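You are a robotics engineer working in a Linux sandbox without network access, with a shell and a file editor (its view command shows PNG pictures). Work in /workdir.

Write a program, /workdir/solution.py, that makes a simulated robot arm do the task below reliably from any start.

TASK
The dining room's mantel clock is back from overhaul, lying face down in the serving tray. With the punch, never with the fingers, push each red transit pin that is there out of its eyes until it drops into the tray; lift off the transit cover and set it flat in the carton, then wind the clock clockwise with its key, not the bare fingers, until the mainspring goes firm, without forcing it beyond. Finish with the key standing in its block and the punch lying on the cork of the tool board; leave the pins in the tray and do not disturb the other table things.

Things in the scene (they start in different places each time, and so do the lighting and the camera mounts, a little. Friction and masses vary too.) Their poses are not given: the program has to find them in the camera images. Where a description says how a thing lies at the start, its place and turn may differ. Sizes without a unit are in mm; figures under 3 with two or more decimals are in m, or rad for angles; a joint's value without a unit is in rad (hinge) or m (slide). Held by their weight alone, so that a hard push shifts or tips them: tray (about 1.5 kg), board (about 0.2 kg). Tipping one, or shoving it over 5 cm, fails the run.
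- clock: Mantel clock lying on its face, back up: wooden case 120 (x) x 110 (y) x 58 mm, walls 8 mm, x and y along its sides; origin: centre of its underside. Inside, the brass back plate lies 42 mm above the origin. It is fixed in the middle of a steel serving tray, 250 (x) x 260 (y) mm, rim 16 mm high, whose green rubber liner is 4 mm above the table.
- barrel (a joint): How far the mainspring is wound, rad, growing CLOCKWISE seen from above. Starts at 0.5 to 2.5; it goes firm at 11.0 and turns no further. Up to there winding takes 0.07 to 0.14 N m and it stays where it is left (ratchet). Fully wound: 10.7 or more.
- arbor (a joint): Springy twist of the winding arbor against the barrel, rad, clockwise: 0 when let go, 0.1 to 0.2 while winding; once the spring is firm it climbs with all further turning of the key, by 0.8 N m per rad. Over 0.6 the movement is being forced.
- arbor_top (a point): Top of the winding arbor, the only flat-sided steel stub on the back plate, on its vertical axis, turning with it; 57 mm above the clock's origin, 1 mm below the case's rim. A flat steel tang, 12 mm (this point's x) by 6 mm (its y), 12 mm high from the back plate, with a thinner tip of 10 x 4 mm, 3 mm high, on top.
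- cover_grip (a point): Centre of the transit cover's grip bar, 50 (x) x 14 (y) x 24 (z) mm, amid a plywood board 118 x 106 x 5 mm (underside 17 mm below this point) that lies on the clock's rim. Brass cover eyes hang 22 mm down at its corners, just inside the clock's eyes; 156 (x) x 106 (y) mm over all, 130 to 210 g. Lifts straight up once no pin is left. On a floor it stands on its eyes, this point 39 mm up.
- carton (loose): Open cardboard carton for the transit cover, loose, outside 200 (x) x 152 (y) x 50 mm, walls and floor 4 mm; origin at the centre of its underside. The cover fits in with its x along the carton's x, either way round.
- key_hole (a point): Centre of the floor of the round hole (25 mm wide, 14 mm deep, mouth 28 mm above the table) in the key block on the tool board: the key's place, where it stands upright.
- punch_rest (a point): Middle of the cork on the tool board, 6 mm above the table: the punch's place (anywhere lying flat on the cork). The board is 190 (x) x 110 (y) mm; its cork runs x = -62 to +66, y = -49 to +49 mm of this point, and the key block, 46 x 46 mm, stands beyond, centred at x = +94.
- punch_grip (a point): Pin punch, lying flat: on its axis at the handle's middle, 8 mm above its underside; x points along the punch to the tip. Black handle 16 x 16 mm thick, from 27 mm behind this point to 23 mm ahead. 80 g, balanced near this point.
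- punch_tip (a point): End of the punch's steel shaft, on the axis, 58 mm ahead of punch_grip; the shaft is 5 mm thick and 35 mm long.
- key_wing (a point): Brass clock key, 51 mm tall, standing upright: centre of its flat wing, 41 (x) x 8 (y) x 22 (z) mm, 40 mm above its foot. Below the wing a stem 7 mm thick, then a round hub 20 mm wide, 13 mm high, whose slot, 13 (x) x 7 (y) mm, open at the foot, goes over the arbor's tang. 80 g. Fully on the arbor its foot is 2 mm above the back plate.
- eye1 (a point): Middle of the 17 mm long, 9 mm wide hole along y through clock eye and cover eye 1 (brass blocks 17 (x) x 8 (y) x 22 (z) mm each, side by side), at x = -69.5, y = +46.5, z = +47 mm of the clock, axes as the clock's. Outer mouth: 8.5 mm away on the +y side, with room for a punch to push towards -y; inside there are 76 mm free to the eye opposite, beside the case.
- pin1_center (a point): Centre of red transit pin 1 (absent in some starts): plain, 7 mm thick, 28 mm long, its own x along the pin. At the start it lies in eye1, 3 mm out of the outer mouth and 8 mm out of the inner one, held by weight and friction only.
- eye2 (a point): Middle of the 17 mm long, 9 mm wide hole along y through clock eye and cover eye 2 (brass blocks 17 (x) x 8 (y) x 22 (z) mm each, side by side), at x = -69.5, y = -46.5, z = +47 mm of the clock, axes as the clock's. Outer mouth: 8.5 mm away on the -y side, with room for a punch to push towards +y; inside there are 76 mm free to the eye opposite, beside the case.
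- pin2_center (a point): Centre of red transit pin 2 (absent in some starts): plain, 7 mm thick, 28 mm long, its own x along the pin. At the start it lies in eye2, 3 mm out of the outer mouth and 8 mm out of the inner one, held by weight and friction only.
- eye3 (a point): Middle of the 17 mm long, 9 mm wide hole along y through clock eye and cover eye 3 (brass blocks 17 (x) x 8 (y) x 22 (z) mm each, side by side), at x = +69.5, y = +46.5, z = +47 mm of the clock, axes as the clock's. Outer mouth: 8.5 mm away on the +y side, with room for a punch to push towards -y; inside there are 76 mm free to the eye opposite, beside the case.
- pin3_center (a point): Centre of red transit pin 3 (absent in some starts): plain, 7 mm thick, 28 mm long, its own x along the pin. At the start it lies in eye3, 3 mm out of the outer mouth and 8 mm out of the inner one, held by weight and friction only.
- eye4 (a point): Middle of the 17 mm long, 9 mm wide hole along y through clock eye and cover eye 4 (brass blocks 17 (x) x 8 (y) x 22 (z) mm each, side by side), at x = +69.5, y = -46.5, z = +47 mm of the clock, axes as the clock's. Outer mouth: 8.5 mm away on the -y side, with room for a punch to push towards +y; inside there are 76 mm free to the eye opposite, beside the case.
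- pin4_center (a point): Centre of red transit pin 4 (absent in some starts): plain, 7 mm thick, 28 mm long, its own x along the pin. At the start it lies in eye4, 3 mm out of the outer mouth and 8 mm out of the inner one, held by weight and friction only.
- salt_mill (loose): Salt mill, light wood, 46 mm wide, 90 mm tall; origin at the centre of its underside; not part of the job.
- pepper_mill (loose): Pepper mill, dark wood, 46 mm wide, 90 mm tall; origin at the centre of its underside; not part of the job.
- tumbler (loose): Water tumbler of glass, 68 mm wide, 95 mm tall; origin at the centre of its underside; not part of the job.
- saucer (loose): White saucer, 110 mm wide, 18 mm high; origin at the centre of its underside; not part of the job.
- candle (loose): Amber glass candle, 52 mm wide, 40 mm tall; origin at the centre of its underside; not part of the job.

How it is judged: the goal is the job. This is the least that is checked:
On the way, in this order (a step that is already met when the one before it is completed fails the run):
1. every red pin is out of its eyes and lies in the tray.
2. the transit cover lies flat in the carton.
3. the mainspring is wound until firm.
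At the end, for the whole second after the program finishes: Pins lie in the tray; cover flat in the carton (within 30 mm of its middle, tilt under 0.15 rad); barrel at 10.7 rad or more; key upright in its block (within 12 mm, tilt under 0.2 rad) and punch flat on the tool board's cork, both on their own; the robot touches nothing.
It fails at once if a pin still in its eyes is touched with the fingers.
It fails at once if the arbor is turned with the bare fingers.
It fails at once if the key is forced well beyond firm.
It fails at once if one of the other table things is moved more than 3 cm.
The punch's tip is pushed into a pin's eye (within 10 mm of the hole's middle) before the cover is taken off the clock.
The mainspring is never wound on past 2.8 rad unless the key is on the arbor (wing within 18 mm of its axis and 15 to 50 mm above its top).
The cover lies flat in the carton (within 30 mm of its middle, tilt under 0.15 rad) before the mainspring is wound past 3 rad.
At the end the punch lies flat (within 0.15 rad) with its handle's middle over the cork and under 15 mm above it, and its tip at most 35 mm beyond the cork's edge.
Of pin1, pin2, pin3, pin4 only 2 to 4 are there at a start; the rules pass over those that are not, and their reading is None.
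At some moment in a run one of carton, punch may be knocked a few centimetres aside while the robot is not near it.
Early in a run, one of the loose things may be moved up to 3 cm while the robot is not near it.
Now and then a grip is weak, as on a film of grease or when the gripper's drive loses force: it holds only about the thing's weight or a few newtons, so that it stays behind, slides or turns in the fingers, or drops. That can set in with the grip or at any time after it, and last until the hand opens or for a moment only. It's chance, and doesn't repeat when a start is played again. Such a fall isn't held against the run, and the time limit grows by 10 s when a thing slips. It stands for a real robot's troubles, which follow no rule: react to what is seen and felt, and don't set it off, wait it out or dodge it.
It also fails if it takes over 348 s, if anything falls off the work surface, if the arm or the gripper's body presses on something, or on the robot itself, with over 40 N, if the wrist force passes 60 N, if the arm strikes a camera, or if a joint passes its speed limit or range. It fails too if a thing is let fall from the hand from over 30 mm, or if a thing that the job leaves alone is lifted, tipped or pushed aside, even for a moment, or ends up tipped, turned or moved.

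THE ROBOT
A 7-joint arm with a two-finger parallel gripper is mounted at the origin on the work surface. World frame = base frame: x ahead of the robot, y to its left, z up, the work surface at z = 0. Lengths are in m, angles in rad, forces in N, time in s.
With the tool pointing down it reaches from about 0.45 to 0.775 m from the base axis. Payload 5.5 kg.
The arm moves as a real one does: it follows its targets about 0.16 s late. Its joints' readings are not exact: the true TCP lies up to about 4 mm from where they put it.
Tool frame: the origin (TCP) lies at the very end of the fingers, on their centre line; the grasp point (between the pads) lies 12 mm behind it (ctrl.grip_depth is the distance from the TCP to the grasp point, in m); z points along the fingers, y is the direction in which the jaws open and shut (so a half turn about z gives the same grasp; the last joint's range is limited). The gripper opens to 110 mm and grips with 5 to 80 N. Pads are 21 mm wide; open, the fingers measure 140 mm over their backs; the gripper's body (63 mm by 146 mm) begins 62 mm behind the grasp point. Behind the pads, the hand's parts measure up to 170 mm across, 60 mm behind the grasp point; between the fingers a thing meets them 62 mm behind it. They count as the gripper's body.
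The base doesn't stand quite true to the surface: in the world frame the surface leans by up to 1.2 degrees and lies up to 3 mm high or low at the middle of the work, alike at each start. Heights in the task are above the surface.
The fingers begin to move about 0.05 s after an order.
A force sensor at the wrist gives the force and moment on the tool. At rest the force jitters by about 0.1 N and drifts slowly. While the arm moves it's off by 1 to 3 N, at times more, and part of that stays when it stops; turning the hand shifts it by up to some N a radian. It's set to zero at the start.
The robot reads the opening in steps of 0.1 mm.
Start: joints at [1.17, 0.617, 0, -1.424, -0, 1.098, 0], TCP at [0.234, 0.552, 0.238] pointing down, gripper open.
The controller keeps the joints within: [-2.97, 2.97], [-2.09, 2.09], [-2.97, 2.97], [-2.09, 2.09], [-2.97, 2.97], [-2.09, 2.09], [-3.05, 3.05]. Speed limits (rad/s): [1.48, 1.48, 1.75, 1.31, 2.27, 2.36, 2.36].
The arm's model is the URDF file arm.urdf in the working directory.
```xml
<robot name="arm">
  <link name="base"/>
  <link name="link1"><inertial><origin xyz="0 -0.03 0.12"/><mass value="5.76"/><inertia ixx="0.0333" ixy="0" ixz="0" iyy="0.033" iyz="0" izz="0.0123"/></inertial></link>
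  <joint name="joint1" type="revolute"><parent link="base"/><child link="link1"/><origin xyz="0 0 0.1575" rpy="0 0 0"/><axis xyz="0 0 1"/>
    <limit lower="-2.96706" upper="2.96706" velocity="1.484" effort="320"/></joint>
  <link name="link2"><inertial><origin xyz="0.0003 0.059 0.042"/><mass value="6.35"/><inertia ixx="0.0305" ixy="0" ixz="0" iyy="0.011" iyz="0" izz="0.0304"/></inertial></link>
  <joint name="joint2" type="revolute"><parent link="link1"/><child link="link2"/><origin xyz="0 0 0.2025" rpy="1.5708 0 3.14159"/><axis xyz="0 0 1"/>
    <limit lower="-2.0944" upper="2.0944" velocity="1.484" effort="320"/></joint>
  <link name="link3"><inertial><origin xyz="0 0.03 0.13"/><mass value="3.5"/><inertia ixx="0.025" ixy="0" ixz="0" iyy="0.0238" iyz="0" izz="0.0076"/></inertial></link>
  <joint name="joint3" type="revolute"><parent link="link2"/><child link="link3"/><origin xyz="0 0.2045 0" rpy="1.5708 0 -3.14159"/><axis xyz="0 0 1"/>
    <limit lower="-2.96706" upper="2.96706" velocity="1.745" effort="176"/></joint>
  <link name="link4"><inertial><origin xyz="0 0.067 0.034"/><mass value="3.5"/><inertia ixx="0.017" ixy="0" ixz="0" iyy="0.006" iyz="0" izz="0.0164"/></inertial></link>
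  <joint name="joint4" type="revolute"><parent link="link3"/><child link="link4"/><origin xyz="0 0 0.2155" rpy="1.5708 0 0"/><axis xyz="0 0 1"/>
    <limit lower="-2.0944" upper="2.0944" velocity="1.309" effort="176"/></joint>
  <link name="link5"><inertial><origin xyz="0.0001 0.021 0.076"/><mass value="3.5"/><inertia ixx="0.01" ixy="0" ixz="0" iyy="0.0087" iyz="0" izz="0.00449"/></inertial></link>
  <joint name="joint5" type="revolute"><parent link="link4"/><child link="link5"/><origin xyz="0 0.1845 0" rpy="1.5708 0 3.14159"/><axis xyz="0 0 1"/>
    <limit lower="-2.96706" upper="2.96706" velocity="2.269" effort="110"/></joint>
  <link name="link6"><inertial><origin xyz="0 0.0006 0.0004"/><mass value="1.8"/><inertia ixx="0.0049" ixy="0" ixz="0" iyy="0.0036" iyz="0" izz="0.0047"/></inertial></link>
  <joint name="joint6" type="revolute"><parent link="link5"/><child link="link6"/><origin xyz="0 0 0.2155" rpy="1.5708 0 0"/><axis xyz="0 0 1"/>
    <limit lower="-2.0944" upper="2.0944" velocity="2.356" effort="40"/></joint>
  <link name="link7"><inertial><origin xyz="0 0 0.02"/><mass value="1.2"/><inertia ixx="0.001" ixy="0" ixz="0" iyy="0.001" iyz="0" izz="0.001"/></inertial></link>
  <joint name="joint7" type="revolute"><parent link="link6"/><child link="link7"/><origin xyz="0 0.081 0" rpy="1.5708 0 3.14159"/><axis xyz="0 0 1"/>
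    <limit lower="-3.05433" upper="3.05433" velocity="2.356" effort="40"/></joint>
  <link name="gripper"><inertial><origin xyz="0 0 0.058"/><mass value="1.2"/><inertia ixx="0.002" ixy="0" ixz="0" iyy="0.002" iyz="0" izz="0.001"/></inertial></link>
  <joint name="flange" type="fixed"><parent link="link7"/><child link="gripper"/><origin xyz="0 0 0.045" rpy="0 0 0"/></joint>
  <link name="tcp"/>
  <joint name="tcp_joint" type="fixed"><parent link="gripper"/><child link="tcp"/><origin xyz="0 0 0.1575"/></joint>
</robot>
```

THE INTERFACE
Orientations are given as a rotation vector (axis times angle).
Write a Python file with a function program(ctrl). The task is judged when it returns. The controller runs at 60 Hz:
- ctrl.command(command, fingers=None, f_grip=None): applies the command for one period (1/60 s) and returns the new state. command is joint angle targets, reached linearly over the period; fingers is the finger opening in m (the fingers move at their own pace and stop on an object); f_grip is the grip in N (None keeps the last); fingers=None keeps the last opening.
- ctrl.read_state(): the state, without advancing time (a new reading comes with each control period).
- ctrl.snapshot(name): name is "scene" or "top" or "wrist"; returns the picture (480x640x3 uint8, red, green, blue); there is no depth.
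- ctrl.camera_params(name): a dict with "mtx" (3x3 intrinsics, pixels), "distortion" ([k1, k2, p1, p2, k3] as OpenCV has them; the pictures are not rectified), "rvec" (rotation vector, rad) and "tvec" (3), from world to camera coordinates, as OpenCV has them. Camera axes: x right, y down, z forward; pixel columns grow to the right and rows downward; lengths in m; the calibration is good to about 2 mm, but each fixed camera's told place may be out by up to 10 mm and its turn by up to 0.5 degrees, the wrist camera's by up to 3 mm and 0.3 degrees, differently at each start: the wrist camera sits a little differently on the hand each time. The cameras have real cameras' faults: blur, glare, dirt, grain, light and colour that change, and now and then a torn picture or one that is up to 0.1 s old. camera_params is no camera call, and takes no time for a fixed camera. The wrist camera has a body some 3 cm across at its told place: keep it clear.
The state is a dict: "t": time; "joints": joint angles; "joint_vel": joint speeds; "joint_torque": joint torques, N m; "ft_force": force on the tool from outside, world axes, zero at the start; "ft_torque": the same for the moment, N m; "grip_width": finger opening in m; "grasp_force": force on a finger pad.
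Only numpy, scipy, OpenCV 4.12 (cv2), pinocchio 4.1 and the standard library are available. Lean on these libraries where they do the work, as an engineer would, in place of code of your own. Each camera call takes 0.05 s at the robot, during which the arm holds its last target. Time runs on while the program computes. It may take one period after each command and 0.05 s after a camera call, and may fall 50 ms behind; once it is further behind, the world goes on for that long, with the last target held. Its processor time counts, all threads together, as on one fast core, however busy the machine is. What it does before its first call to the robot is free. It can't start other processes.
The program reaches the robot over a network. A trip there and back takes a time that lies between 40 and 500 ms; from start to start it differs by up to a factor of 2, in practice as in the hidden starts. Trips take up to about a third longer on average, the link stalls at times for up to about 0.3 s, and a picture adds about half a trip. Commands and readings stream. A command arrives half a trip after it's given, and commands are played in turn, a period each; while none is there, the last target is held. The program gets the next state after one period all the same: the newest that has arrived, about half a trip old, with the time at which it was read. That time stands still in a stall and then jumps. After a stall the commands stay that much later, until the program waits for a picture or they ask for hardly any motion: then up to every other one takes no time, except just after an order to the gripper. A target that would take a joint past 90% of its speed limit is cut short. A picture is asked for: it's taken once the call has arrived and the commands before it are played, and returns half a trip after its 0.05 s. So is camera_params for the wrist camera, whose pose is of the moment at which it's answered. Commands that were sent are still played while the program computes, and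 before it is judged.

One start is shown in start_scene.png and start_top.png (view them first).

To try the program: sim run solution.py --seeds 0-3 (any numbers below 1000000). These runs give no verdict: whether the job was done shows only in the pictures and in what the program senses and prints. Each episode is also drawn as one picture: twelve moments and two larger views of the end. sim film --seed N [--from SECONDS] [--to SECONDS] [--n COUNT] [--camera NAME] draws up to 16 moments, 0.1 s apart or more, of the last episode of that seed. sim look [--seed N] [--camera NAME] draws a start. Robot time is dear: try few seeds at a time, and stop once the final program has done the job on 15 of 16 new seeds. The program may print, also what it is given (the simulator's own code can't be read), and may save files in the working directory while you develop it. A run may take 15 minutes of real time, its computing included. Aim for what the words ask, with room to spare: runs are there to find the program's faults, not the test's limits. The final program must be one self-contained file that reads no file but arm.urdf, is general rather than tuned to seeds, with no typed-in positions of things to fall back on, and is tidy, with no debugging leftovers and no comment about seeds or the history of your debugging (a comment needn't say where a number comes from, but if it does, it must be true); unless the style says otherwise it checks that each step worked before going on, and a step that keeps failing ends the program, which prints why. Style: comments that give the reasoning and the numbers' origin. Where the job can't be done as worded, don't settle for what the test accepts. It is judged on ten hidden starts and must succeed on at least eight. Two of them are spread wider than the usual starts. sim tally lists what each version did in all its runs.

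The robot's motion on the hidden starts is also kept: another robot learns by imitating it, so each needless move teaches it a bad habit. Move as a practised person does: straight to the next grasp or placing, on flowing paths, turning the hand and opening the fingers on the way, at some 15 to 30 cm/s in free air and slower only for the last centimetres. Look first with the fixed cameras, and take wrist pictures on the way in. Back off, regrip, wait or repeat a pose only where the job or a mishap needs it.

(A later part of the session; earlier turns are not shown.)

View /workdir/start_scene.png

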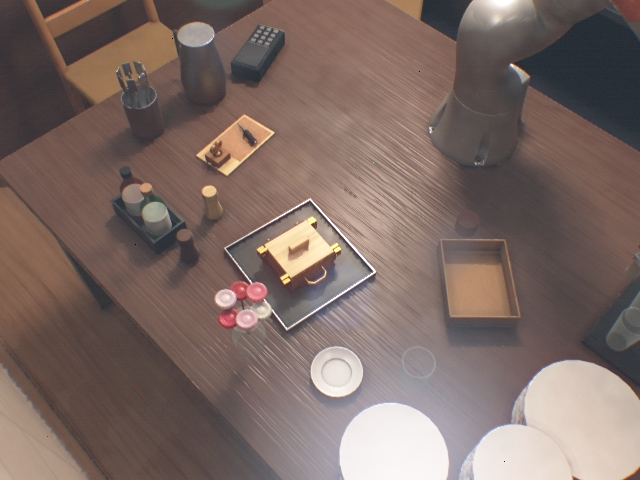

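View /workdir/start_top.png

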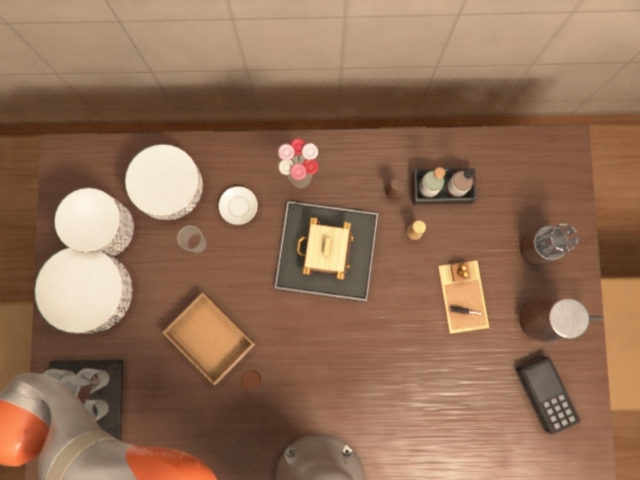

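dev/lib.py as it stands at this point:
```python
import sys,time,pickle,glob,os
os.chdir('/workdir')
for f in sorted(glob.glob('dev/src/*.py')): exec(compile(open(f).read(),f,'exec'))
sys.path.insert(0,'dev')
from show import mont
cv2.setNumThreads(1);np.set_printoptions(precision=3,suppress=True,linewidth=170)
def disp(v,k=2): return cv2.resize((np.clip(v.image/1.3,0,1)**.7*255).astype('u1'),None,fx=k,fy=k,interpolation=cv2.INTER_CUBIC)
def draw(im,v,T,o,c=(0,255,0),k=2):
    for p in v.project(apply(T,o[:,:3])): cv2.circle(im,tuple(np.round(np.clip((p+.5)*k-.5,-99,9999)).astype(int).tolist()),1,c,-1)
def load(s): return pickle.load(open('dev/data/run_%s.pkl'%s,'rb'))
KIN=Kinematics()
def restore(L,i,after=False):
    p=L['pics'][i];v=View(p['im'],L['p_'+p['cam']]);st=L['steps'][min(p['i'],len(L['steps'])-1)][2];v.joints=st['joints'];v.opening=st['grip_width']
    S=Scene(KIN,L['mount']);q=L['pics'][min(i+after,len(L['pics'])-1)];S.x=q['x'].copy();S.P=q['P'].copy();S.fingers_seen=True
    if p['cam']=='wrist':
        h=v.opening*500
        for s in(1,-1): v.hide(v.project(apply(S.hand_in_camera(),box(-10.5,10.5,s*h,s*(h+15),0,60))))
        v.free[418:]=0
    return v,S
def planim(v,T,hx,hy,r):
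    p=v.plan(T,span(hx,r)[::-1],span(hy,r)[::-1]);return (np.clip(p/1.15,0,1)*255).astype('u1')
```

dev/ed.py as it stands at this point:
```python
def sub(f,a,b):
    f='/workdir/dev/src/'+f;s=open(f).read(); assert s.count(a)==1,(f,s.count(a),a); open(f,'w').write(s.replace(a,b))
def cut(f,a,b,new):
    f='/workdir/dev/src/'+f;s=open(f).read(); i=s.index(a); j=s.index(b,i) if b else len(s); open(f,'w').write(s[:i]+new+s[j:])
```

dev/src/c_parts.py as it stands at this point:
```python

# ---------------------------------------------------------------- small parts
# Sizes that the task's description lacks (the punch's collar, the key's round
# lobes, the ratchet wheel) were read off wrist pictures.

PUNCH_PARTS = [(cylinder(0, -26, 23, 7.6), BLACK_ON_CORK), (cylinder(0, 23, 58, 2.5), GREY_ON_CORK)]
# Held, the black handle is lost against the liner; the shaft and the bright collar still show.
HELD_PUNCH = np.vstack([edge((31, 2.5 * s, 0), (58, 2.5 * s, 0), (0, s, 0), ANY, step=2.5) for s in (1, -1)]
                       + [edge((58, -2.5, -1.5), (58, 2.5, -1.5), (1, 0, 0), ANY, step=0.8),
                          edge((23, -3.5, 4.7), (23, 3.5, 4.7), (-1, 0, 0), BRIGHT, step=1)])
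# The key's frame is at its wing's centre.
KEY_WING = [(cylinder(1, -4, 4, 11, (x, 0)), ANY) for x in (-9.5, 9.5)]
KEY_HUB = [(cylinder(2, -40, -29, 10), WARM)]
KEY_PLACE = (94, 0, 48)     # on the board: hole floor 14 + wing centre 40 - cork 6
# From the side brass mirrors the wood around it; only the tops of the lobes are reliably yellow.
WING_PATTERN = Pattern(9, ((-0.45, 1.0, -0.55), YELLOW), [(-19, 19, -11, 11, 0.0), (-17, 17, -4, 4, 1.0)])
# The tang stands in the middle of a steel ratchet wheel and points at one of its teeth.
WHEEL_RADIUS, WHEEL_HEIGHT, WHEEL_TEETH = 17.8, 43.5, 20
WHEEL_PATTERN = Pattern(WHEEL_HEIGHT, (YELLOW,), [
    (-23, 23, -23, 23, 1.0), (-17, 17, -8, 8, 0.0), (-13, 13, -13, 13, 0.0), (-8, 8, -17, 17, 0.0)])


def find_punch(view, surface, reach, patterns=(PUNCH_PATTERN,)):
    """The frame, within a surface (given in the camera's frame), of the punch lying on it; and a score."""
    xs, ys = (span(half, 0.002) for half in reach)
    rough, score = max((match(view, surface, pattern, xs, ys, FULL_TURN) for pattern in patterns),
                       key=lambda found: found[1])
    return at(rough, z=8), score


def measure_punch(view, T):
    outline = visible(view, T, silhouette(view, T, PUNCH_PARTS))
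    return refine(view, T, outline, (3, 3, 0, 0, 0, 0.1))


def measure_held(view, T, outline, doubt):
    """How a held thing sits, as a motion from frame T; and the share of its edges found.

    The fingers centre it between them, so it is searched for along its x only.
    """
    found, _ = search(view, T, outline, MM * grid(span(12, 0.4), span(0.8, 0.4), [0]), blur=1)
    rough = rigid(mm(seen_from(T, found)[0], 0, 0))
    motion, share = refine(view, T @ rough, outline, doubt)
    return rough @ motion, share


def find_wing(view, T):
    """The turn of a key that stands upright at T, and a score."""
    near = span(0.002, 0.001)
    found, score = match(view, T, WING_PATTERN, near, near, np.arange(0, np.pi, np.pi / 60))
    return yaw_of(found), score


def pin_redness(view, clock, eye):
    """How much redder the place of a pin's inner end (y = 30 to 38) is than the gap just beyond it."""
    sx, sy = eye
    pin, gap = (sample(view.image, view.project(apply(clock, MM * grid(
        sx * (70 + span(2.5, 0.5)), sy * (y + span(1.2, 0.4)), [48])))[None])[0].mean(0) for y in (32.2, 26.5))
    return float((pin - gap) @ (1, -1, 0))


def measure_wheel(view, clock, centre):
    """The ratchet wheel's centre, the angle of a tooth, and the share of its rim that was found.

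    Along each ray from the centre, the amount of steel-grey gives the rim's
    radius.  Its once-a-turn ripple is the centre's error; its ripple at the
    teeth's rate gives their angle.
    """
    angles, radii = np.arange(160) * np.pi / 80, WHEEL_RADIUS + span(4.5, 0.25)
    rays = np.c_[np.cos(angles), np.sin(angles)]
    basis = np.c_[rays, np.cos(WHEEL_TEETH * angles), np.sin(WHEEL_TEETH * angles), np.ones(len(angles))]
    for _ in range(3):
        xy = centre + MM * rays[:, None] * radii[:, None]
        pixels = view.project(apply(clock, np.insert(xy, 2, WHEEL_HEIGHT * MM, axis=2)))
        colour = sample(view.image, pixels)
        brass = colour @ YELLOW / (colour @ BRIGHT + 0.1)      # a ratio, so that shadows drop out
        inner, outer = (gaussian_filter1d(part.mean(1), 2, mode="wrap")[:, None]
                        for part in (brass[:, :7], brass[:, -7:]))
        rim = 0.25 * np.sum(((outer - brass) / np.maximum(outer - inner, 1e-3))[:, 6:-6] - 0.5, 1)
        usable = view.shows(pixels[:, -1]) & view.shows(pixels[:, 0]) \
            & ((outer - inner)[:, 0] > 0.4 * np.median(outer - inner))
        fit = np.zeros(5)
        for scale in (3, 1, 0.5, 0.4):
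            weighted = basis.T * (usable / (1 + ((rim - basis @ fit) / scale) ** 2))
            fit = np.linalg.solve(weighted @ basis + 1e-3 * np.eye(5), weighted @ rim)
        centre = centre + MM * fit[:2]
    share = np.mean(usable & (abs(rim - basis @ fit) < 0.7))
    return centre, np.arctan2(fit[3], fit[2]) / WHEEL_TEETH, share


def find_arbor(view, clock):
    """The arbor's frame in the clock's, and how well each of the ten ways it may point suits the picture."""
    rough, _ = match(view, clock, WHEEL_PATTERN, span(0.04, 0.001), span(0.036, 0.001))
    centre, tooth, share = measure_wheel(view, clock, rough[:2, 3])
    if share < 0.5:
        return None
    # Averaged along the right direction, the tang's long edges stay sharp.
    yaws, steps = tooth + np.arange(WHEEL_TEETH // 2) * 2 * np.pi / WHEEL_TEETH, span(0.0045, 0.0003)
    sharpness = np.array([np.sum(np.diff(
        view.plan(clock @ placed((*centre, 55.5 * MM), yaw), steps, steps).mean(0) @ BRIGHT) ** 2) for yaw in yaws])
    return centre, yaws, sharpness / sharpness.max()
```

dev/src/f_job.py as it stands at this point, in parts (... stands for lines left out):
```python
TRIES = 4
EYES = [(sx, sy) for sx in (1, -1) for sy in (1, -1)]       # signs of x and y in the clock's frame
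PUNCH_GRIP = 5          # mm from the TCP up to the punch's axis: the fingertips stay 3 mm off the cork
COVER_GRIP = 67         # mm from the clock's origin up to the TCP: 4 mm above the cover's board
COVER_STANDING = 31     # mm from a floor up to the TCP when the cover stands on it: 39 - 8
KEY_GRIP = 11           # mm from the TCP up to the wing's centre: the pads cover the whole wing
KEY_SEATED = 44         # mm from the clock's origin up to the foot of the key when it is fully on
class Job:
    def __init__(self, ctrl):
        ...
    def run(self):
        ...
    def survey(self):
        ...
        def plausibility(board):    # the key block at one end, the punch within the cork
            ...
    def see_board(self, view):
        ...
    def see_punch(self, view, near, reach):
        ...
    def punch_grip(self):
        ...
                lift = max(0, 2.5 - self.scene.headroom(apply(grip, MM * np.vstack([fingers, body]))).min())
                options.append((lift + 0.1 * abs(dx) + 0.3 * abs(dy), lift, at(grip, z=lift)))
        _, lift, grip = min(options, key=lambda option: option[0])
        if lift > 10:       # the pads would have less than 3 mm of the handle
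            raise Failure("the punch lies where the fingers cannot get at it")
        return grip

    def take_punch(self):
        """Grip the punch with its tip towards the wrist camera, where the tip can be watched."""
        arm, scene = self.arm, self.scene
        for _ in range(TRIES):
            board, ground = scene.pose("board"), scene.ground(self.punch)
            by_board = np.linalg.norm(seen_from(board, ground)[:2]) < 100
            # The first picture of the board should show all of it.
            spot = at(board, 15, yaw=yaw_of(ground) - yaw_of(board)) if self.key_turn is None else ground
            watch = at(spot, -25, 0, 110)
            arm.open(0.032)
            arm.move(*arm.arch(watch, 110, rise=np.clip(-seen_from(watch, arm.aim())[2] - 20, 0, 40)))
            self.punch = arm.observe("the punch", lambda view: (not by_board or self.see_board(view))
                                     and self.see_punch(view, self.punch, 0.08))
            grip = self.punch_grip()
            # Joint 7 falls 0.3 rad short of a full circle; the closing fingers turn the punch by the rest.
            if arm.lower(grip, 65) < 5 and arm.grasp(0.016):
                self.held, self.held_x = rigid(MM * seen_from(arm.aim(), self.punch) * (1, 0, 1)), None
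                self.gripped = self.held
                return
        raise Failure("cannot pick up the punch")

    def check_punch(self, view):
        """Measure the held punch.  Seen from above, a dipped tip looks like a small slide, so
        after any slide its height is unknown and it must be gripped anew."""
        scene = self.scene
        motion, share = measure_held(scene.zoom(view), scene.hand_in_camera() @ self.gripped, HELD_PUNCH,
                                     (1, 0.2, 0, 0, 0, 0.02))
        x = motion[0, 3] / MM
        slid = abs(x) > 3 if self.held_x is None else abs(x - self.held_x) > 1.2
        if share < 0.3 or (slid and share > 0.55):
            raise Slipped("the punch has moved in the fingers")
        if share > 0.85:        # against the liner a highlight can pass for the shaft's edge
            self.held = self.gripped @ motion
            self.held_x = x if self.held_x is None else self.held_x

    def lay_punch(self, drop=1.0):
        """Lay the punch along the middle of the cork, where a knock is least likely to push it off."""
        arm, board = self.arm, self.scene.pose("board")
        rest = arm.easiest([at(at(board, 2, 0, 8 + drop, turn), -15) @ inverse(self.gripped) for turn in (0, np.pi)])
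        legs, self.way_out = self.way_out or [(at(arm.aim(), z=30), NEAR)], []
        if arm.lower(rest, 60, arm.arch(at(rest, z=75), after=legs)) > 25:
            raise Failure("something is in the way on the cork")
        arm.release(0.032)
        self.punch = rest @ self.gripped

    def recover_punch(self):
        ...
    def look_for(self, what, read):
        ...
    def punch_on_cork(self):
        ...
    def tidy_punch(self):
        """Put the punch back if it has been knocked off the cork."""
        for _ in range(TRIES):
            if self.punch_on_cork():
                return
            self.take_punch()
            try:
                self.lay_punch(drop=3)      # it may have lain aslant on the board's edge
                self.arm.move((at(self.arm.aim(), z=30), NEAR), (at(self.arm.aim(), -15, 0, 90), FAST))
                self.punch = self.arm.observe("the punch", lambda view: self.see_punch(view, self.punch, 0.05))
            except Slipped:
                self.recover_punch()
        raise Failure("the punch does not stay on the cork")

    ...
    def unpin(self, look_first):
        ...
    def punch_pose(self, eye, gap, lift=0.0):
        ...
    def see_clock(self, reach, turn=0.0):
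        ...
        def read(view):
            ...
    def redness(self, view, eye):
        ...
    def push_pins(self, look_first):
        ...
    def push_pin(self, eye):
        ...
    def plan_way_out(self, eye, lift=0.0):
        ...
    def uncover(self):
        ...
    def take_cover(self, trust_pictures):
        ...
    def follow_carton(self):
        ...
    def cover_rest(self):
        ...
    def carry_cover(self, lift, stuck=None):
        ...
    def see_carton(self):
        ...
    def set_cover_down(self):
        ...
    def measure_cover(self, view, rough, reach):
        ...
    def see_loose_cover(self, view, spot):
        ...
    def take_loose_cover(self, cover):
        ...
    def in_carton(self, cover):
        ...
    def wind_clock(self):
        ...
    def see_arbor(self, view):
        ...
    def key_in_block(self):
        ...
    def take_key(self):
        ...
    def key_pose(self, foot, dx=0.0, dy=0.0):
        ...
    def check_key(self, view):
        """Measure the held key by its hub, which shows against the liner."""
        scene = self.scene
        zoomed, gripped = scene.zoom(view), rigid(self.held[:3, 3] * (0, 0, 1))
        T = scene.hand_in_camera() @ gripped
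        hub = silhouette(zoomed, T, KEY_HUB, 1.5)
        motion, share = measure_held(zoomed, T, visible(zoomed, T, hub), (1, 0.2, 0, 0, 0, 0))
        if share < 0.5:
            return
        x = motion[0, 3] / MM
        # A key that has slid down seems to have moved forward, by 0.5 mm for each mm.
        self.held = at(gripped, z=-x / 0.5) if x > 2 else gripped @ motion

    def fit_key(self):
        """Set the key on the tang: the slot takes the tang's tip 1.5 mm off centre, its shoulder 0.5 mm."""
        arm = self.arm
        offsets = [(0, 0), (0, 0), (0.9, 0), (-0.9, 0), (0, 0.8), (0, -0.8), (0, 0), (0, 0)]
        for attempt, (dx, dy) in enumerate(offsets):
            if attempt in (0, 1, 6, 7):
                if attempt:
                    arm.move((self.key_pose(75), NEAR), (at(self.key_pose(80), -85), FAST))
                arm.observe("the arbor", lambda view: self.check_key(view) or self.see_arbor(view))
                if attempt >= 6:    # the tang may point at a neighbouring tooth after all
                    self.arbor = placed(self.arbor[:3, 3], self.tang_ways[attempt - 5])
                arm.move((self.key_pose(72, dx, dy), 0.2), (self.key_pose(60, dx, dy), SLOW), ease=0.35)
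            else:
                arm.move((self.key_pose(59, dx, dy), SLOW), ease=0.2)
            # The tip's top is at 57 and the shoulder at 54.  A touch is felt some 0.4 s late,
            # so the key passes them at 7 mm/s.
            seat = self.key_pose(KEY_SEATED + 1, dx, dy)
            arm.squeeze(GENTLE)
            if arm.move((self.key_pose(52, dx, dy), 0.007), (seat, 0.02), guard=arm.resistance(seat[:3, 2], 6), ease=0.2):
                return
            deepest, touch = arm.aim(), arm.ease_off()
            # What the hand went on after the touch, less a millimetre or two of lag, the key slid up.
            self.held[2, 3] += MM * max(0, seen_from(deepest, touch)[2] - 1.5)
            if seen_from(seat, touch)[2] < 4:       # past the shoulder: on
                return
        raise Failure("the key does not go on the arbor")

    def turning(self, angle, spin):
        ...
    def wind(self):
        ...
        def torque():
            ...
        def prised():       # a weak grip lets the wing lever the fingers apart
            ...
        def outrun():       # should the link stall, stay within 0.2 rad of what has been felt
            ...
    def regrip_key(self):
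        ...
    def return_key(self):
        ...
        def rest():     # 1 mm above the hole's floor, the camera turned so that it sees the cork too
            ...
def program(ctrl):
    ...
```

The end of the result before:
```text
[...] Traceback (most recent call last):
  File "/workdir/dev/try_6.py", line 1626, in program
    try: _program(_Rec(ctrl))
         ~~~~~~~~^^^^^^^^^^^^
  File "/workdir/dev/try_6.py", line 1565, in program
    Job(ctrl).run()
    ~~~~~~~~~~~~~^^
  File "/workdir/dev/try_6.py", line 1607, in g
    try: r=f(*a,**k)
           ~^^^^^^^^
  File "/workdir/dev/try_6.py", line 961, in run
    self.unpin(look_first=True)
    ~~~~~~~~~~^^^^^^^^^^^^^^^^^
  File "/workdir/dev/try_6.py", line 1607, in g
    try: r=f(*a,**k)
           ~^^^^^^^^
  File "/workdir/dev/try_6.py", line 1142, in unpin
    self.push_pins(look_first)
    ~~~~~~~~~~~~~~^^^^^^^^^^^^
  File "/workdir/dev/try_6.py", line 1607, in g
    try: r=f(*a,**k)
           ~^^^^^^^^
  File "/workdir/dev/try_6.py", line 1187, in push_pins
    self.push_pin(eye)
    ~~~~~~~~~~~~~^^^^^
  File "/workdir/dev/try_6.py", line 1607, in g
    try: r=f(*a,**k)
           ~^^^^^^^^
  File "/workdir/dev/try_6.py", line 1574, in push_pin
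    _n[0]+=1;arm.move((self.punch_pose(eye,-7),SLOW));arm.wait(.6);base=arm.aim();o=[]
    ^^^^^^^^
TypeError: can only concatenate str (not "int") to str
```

```bash
cd /workdir/dev; wc -l src/*; sed -i 's/_n\[/_cnt[/g; s/;_n=/;_cnt=/' x2.py; cat > t8.py <<'E'
from lib import *
ims=[]
for s in(3,4,5,6):
  L=load(s)
  for i,p in enumerate(L['pics']):
    if p['by']!='see_clock': continue
    v,S=restore(L,i);z=S.zoom(v);T=S.hand_in_camera()@rigid(mm(0,0,5))
    im=disp(v,3);m,sh=measure_held(z,T,HELD_PUNCH,(1,.2,0,0,0,.02));draw(im,z,T@m,HELD_PUNCH,k=3)
    im=im[480:1260,840:1080].copy();cv2.putText(im,'%d/%d %.1f %.2f'%(s,i,m[0,3]*1e3,sh),(5,770),0,.6,(0,255,0),2);ims.append(im)
mont(ims,9)
E
python3 t8.py
```

View /workdir/dev/m.png

```text
   85 src/a_head.py
  129 src/b_view.py
  238 src/c_outline.py
  102 src/c_parts.py
  134 src/d_scene.py
  250 src/e_arm.py
  630 src/f_job.py
 1568 total
```

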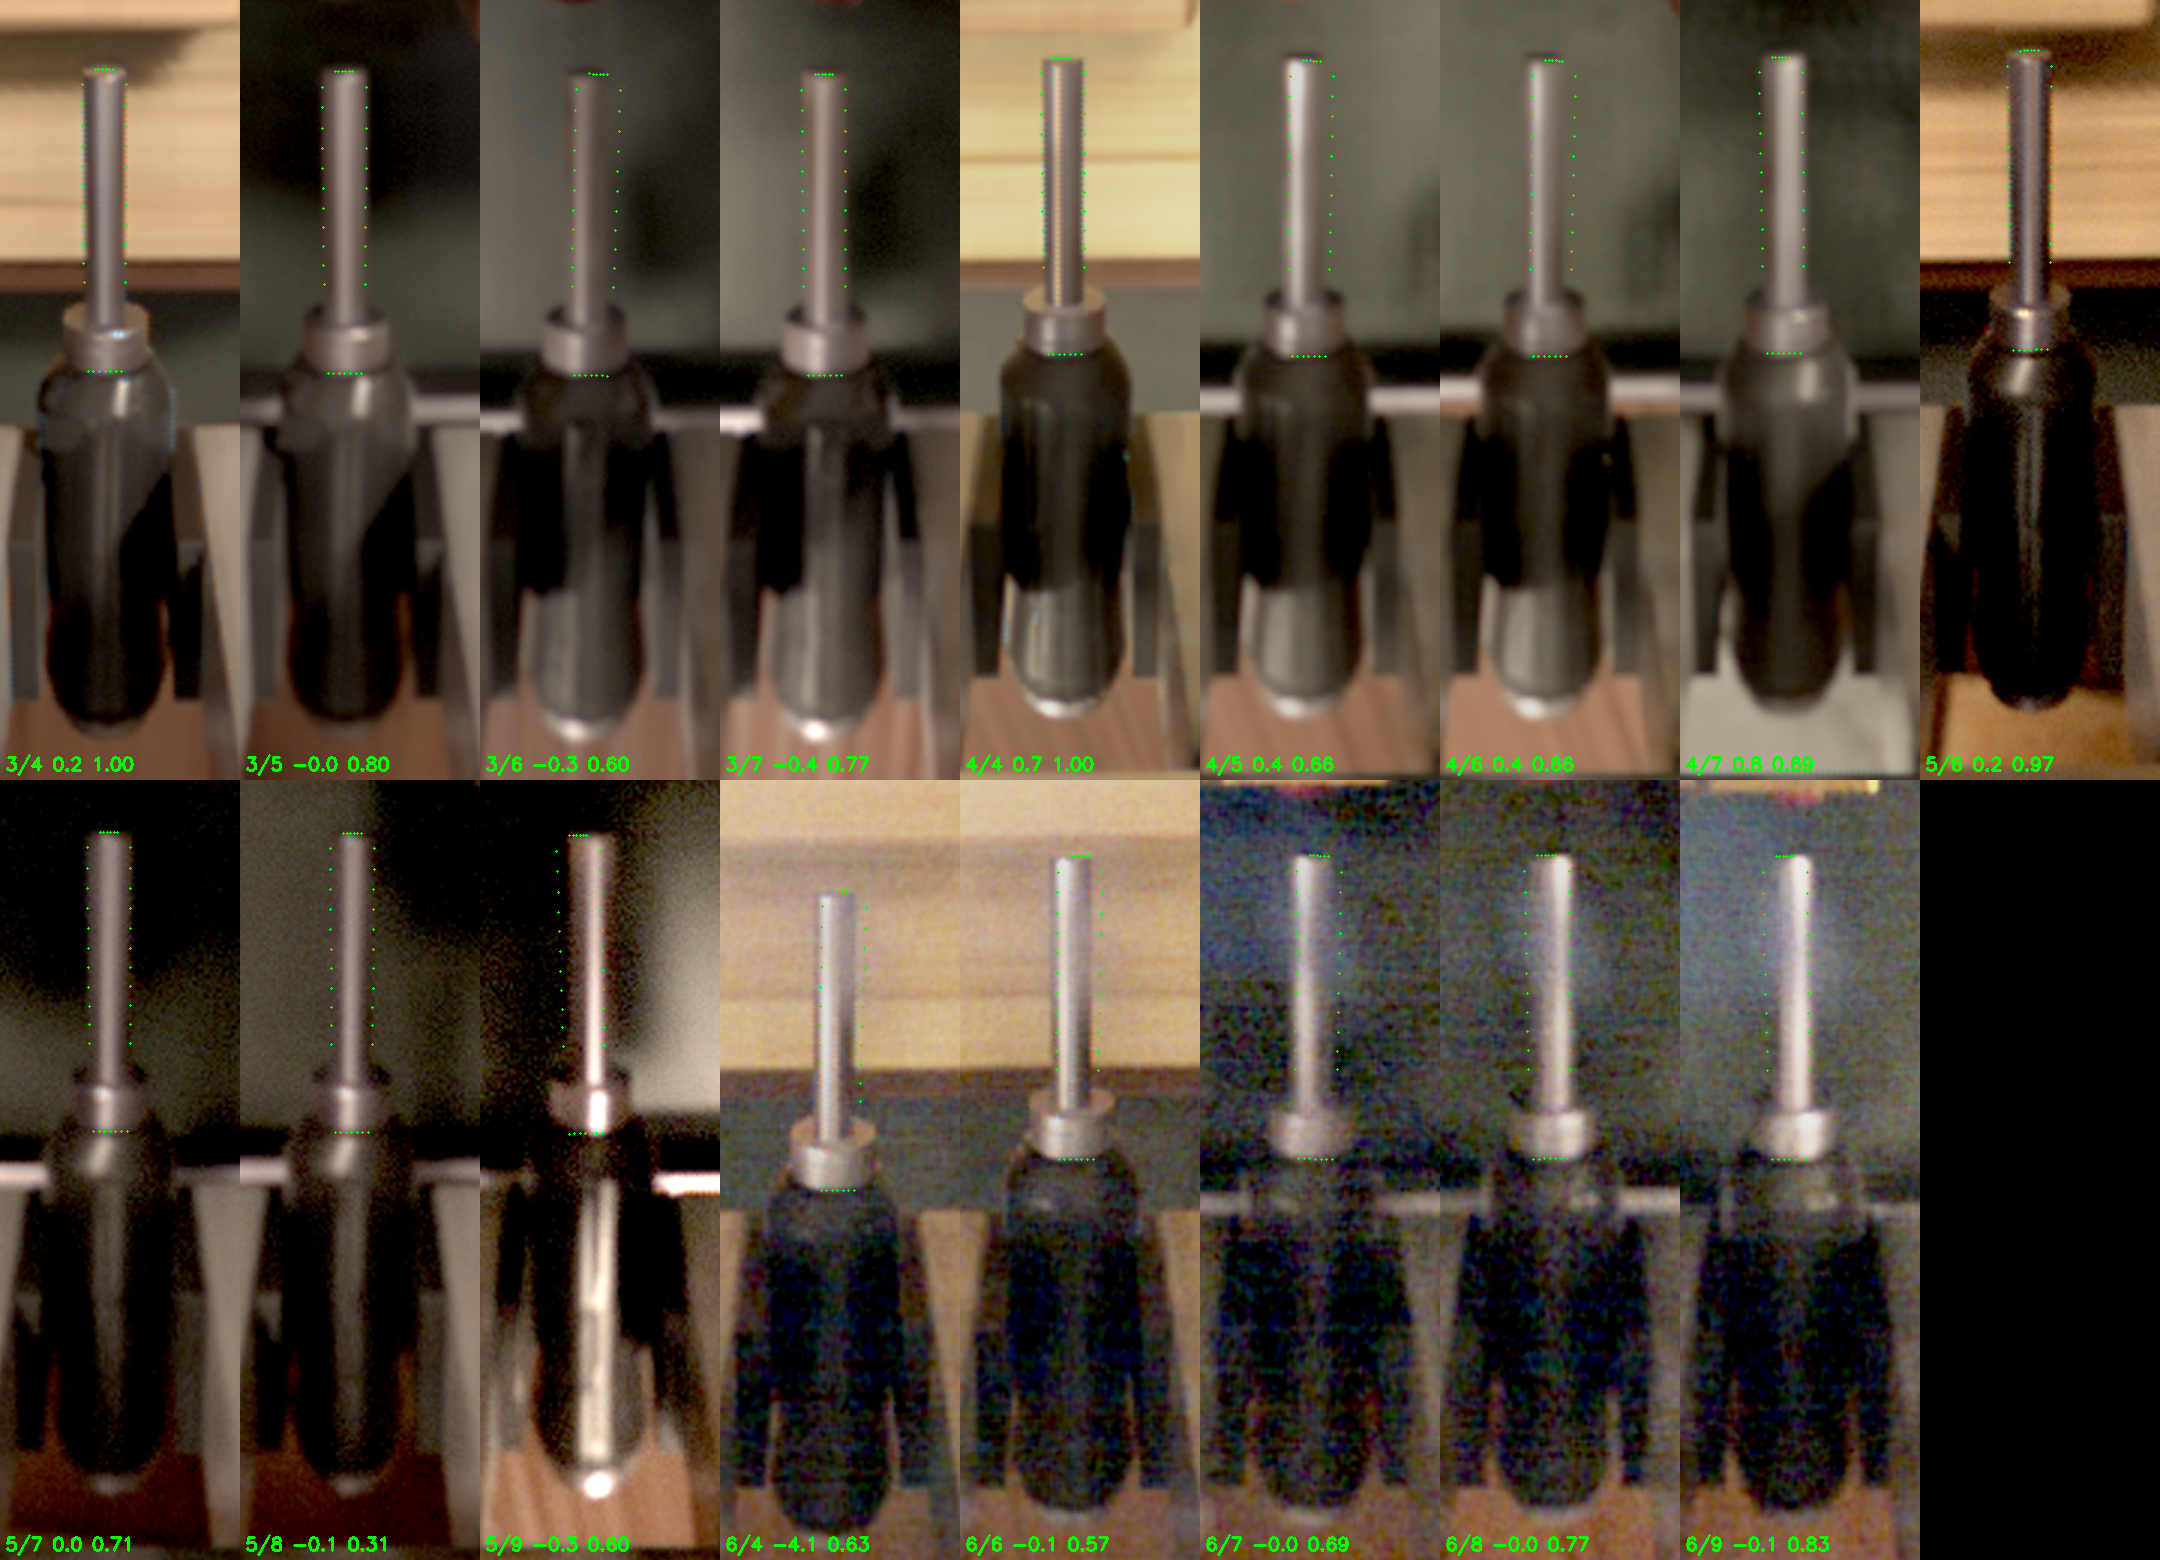

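```bash
cd /workdir/dev; python3 - <<'E'
from ed import *
cut('c_parts.py','PUNCH_PARTS = ','# The key\'s frame','''PUNCH_PARTS = [(cylinder(0, -26, 20, 7.6), BLACK_ON_CORK), (cylinder(0, 18, 28.5, 5), GREY_ON_CORK),
               (cylinder(0, 28.5, 58, 2.5), GREY_ON_CORK)]
# Held, the black handle is lost against the liner; the tip and the bright collar's back still show.
PUNCH_ENDS = np.vstack([edge((58, -2.5, -1.5), (58, 2.5, -1.5), (1, 0, 0), ANY, step=0.8),
                        edge((23, -3.5, 4.7), (23, 3.5, 4.7), (-1, 0, 0), BRIGHT, step=1)])
PUNCH_SHAFT = np.vstack([edge((34, 2.5 * s, 0), (58, 2.5 * s, 0), (0, s, 0), GREY_ON_CORK, step=2) for s in (1, -1)])
''')
cut('c_parts.py','def measure_held','def find_wing','''def measure_slide(view, T, outline, x):
    """How far (mm) a held thing's outline lies along x of frame T, if it is clearly not within a
    millimetre of x; and the score where it was found."""
    (near, here), (far, there) = (search(view, T, outline, MM * grid(xs, [0], [0]), blur=1)
                                  for xs in (x + span(1, 0.1), span(14, 0.2)))
    found, score = (far, there) if there > here + 0.08 else (near, here)
    return seen_from(T, found)[0], score


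''')
cut('f_job.py','    def check_punch','    def lay_punch','''    def check_punch(self, view):
        """Measure the held punch.  Seen from above, a dipped tip looks like a small slide, so
        after any slide its height is unknown and it must be gripped anew."""
        zoomed, T = self.scene.zoom(view), self.scene.hand_in_camera() @ self.gripped
        first = self.held_x is None
        x, score = measure_slide(zoomed, T, PUNCH_ENDS, 0 if first else self.held_x)
        if score < 0.25 or (abs(x) > 2.5 if first else abs(x - self.held_x) > 1.05):
            raise Slipped("the punch has moved in the fingers")
        if first:       # only against the pale cover can the shaft's sides be told from its highlights
            motion, share = refine(zoomed, at(T, x), PUNCH_SHAFT, (0, 0.2, 0, 0, 0, 0.02))
            self.held_x, self.held = x, at(self.gripped, x) @ (motion if share > 0.7 else np.eye(4))

''')
cut('f_job.py','        motion, share = measure_held(zoomed, T, visible','    def fit_key','''        hub = visible(zoomed, T, hub)
        x, _ = measure_slide(zoomed, T, hub, 0)
        motion, share = refine(zoomed, at(T, x), hub, (1, 0.2, 0, 0, 0, 0))
        if share > 0.6:
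            # A key that has slid down seems to have moved forward, by 0.5 mm for each mm.
            self.held = at(gripped, z=-x / 0.5) if x > 2 else at(gripped, x) @ motion

''')
E
cat > t8.py <<'E'
from lib import *
ims=[]
for s in(3,4,5,6):
  L=load(s);o=[]
  for i,p in enumerate(L['pics']):
    v,S=restore(L,i,p['by']=='take_punch');z=S.zoom(v)
    if p['by']=='see_clock':
        T=S.hand_in_camera()@rigid(mm(0,0,5));x,sc=measure_slide(z,T,PUNCH_ENDS,0);m,sh=refine(z,at(T,x),PUNCH_SHAFT,(0,.2,0,0,0,.02));o.append('%.1f %.2f [%.2f %.2f]'%(x,sc,apply(m,mm(58,0,0))[1]*1e3,sh))
    if p['by']=='take_punch':
        B=S.ground(S.pose('board'));B=S.in_camera(v,'board');r,sc=find_punch(z,B,(.07,.07));m,sh=measure_punch(z,B@r);T=B@r@m
        im=disp(v,4);draw(im,z,T,silhouette(z,T,PUNCH_PARTS),k=4);c=(z.project(at(T,15)[:3,3])*4).astype(int);im=np.pad(im,((400,400),(400,400),(0,0)))[c[1]+20:c[1]+780,c[0]+250:c[0]+550].copy();cv2.putText(im,'%d/%d %.1f %.2f'%(s,i,m[0,3]*1e3,sh),(5,750),0,.6,(0,255,0),2);ims.append(im)
  print(s,o)
mont(ims,7)
E
python3 t8.py
```

View /workdir/dev/m.png

```text
3 ['0.3 0.61 [0.18 1.00]', '0.3 0.58 [0.00 0.00]', '-0.4 0.54 [0.00 0.00]', '-0.3 0.64 [0.00 0.00]']
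4 ['0.7 0.57 [0.11 1.00]', '0.5 0.63 [-1.08 0.50]', '0.4 0.59 [-0.86 0.50]', '0.9 0.65 [-0.05 0.00]']
5 ['0.3 0.63 [0.47 1.00]', '0.2 0.58 [0.67 0.00]', '0.1 0.52 [0.45 0.00]', '-0.2 0.75 [-0.47 0.04]']
6 ['-4.4 0.58 [-0.45 0.96]', '-0.1 0.64 [0.42 0.92]', '-0.1 0.71 [-0.69 0.17]', '-0.1 0.76 [-1.14 0.33]', '-0.1 0.78 [0.93 0.29]']
```

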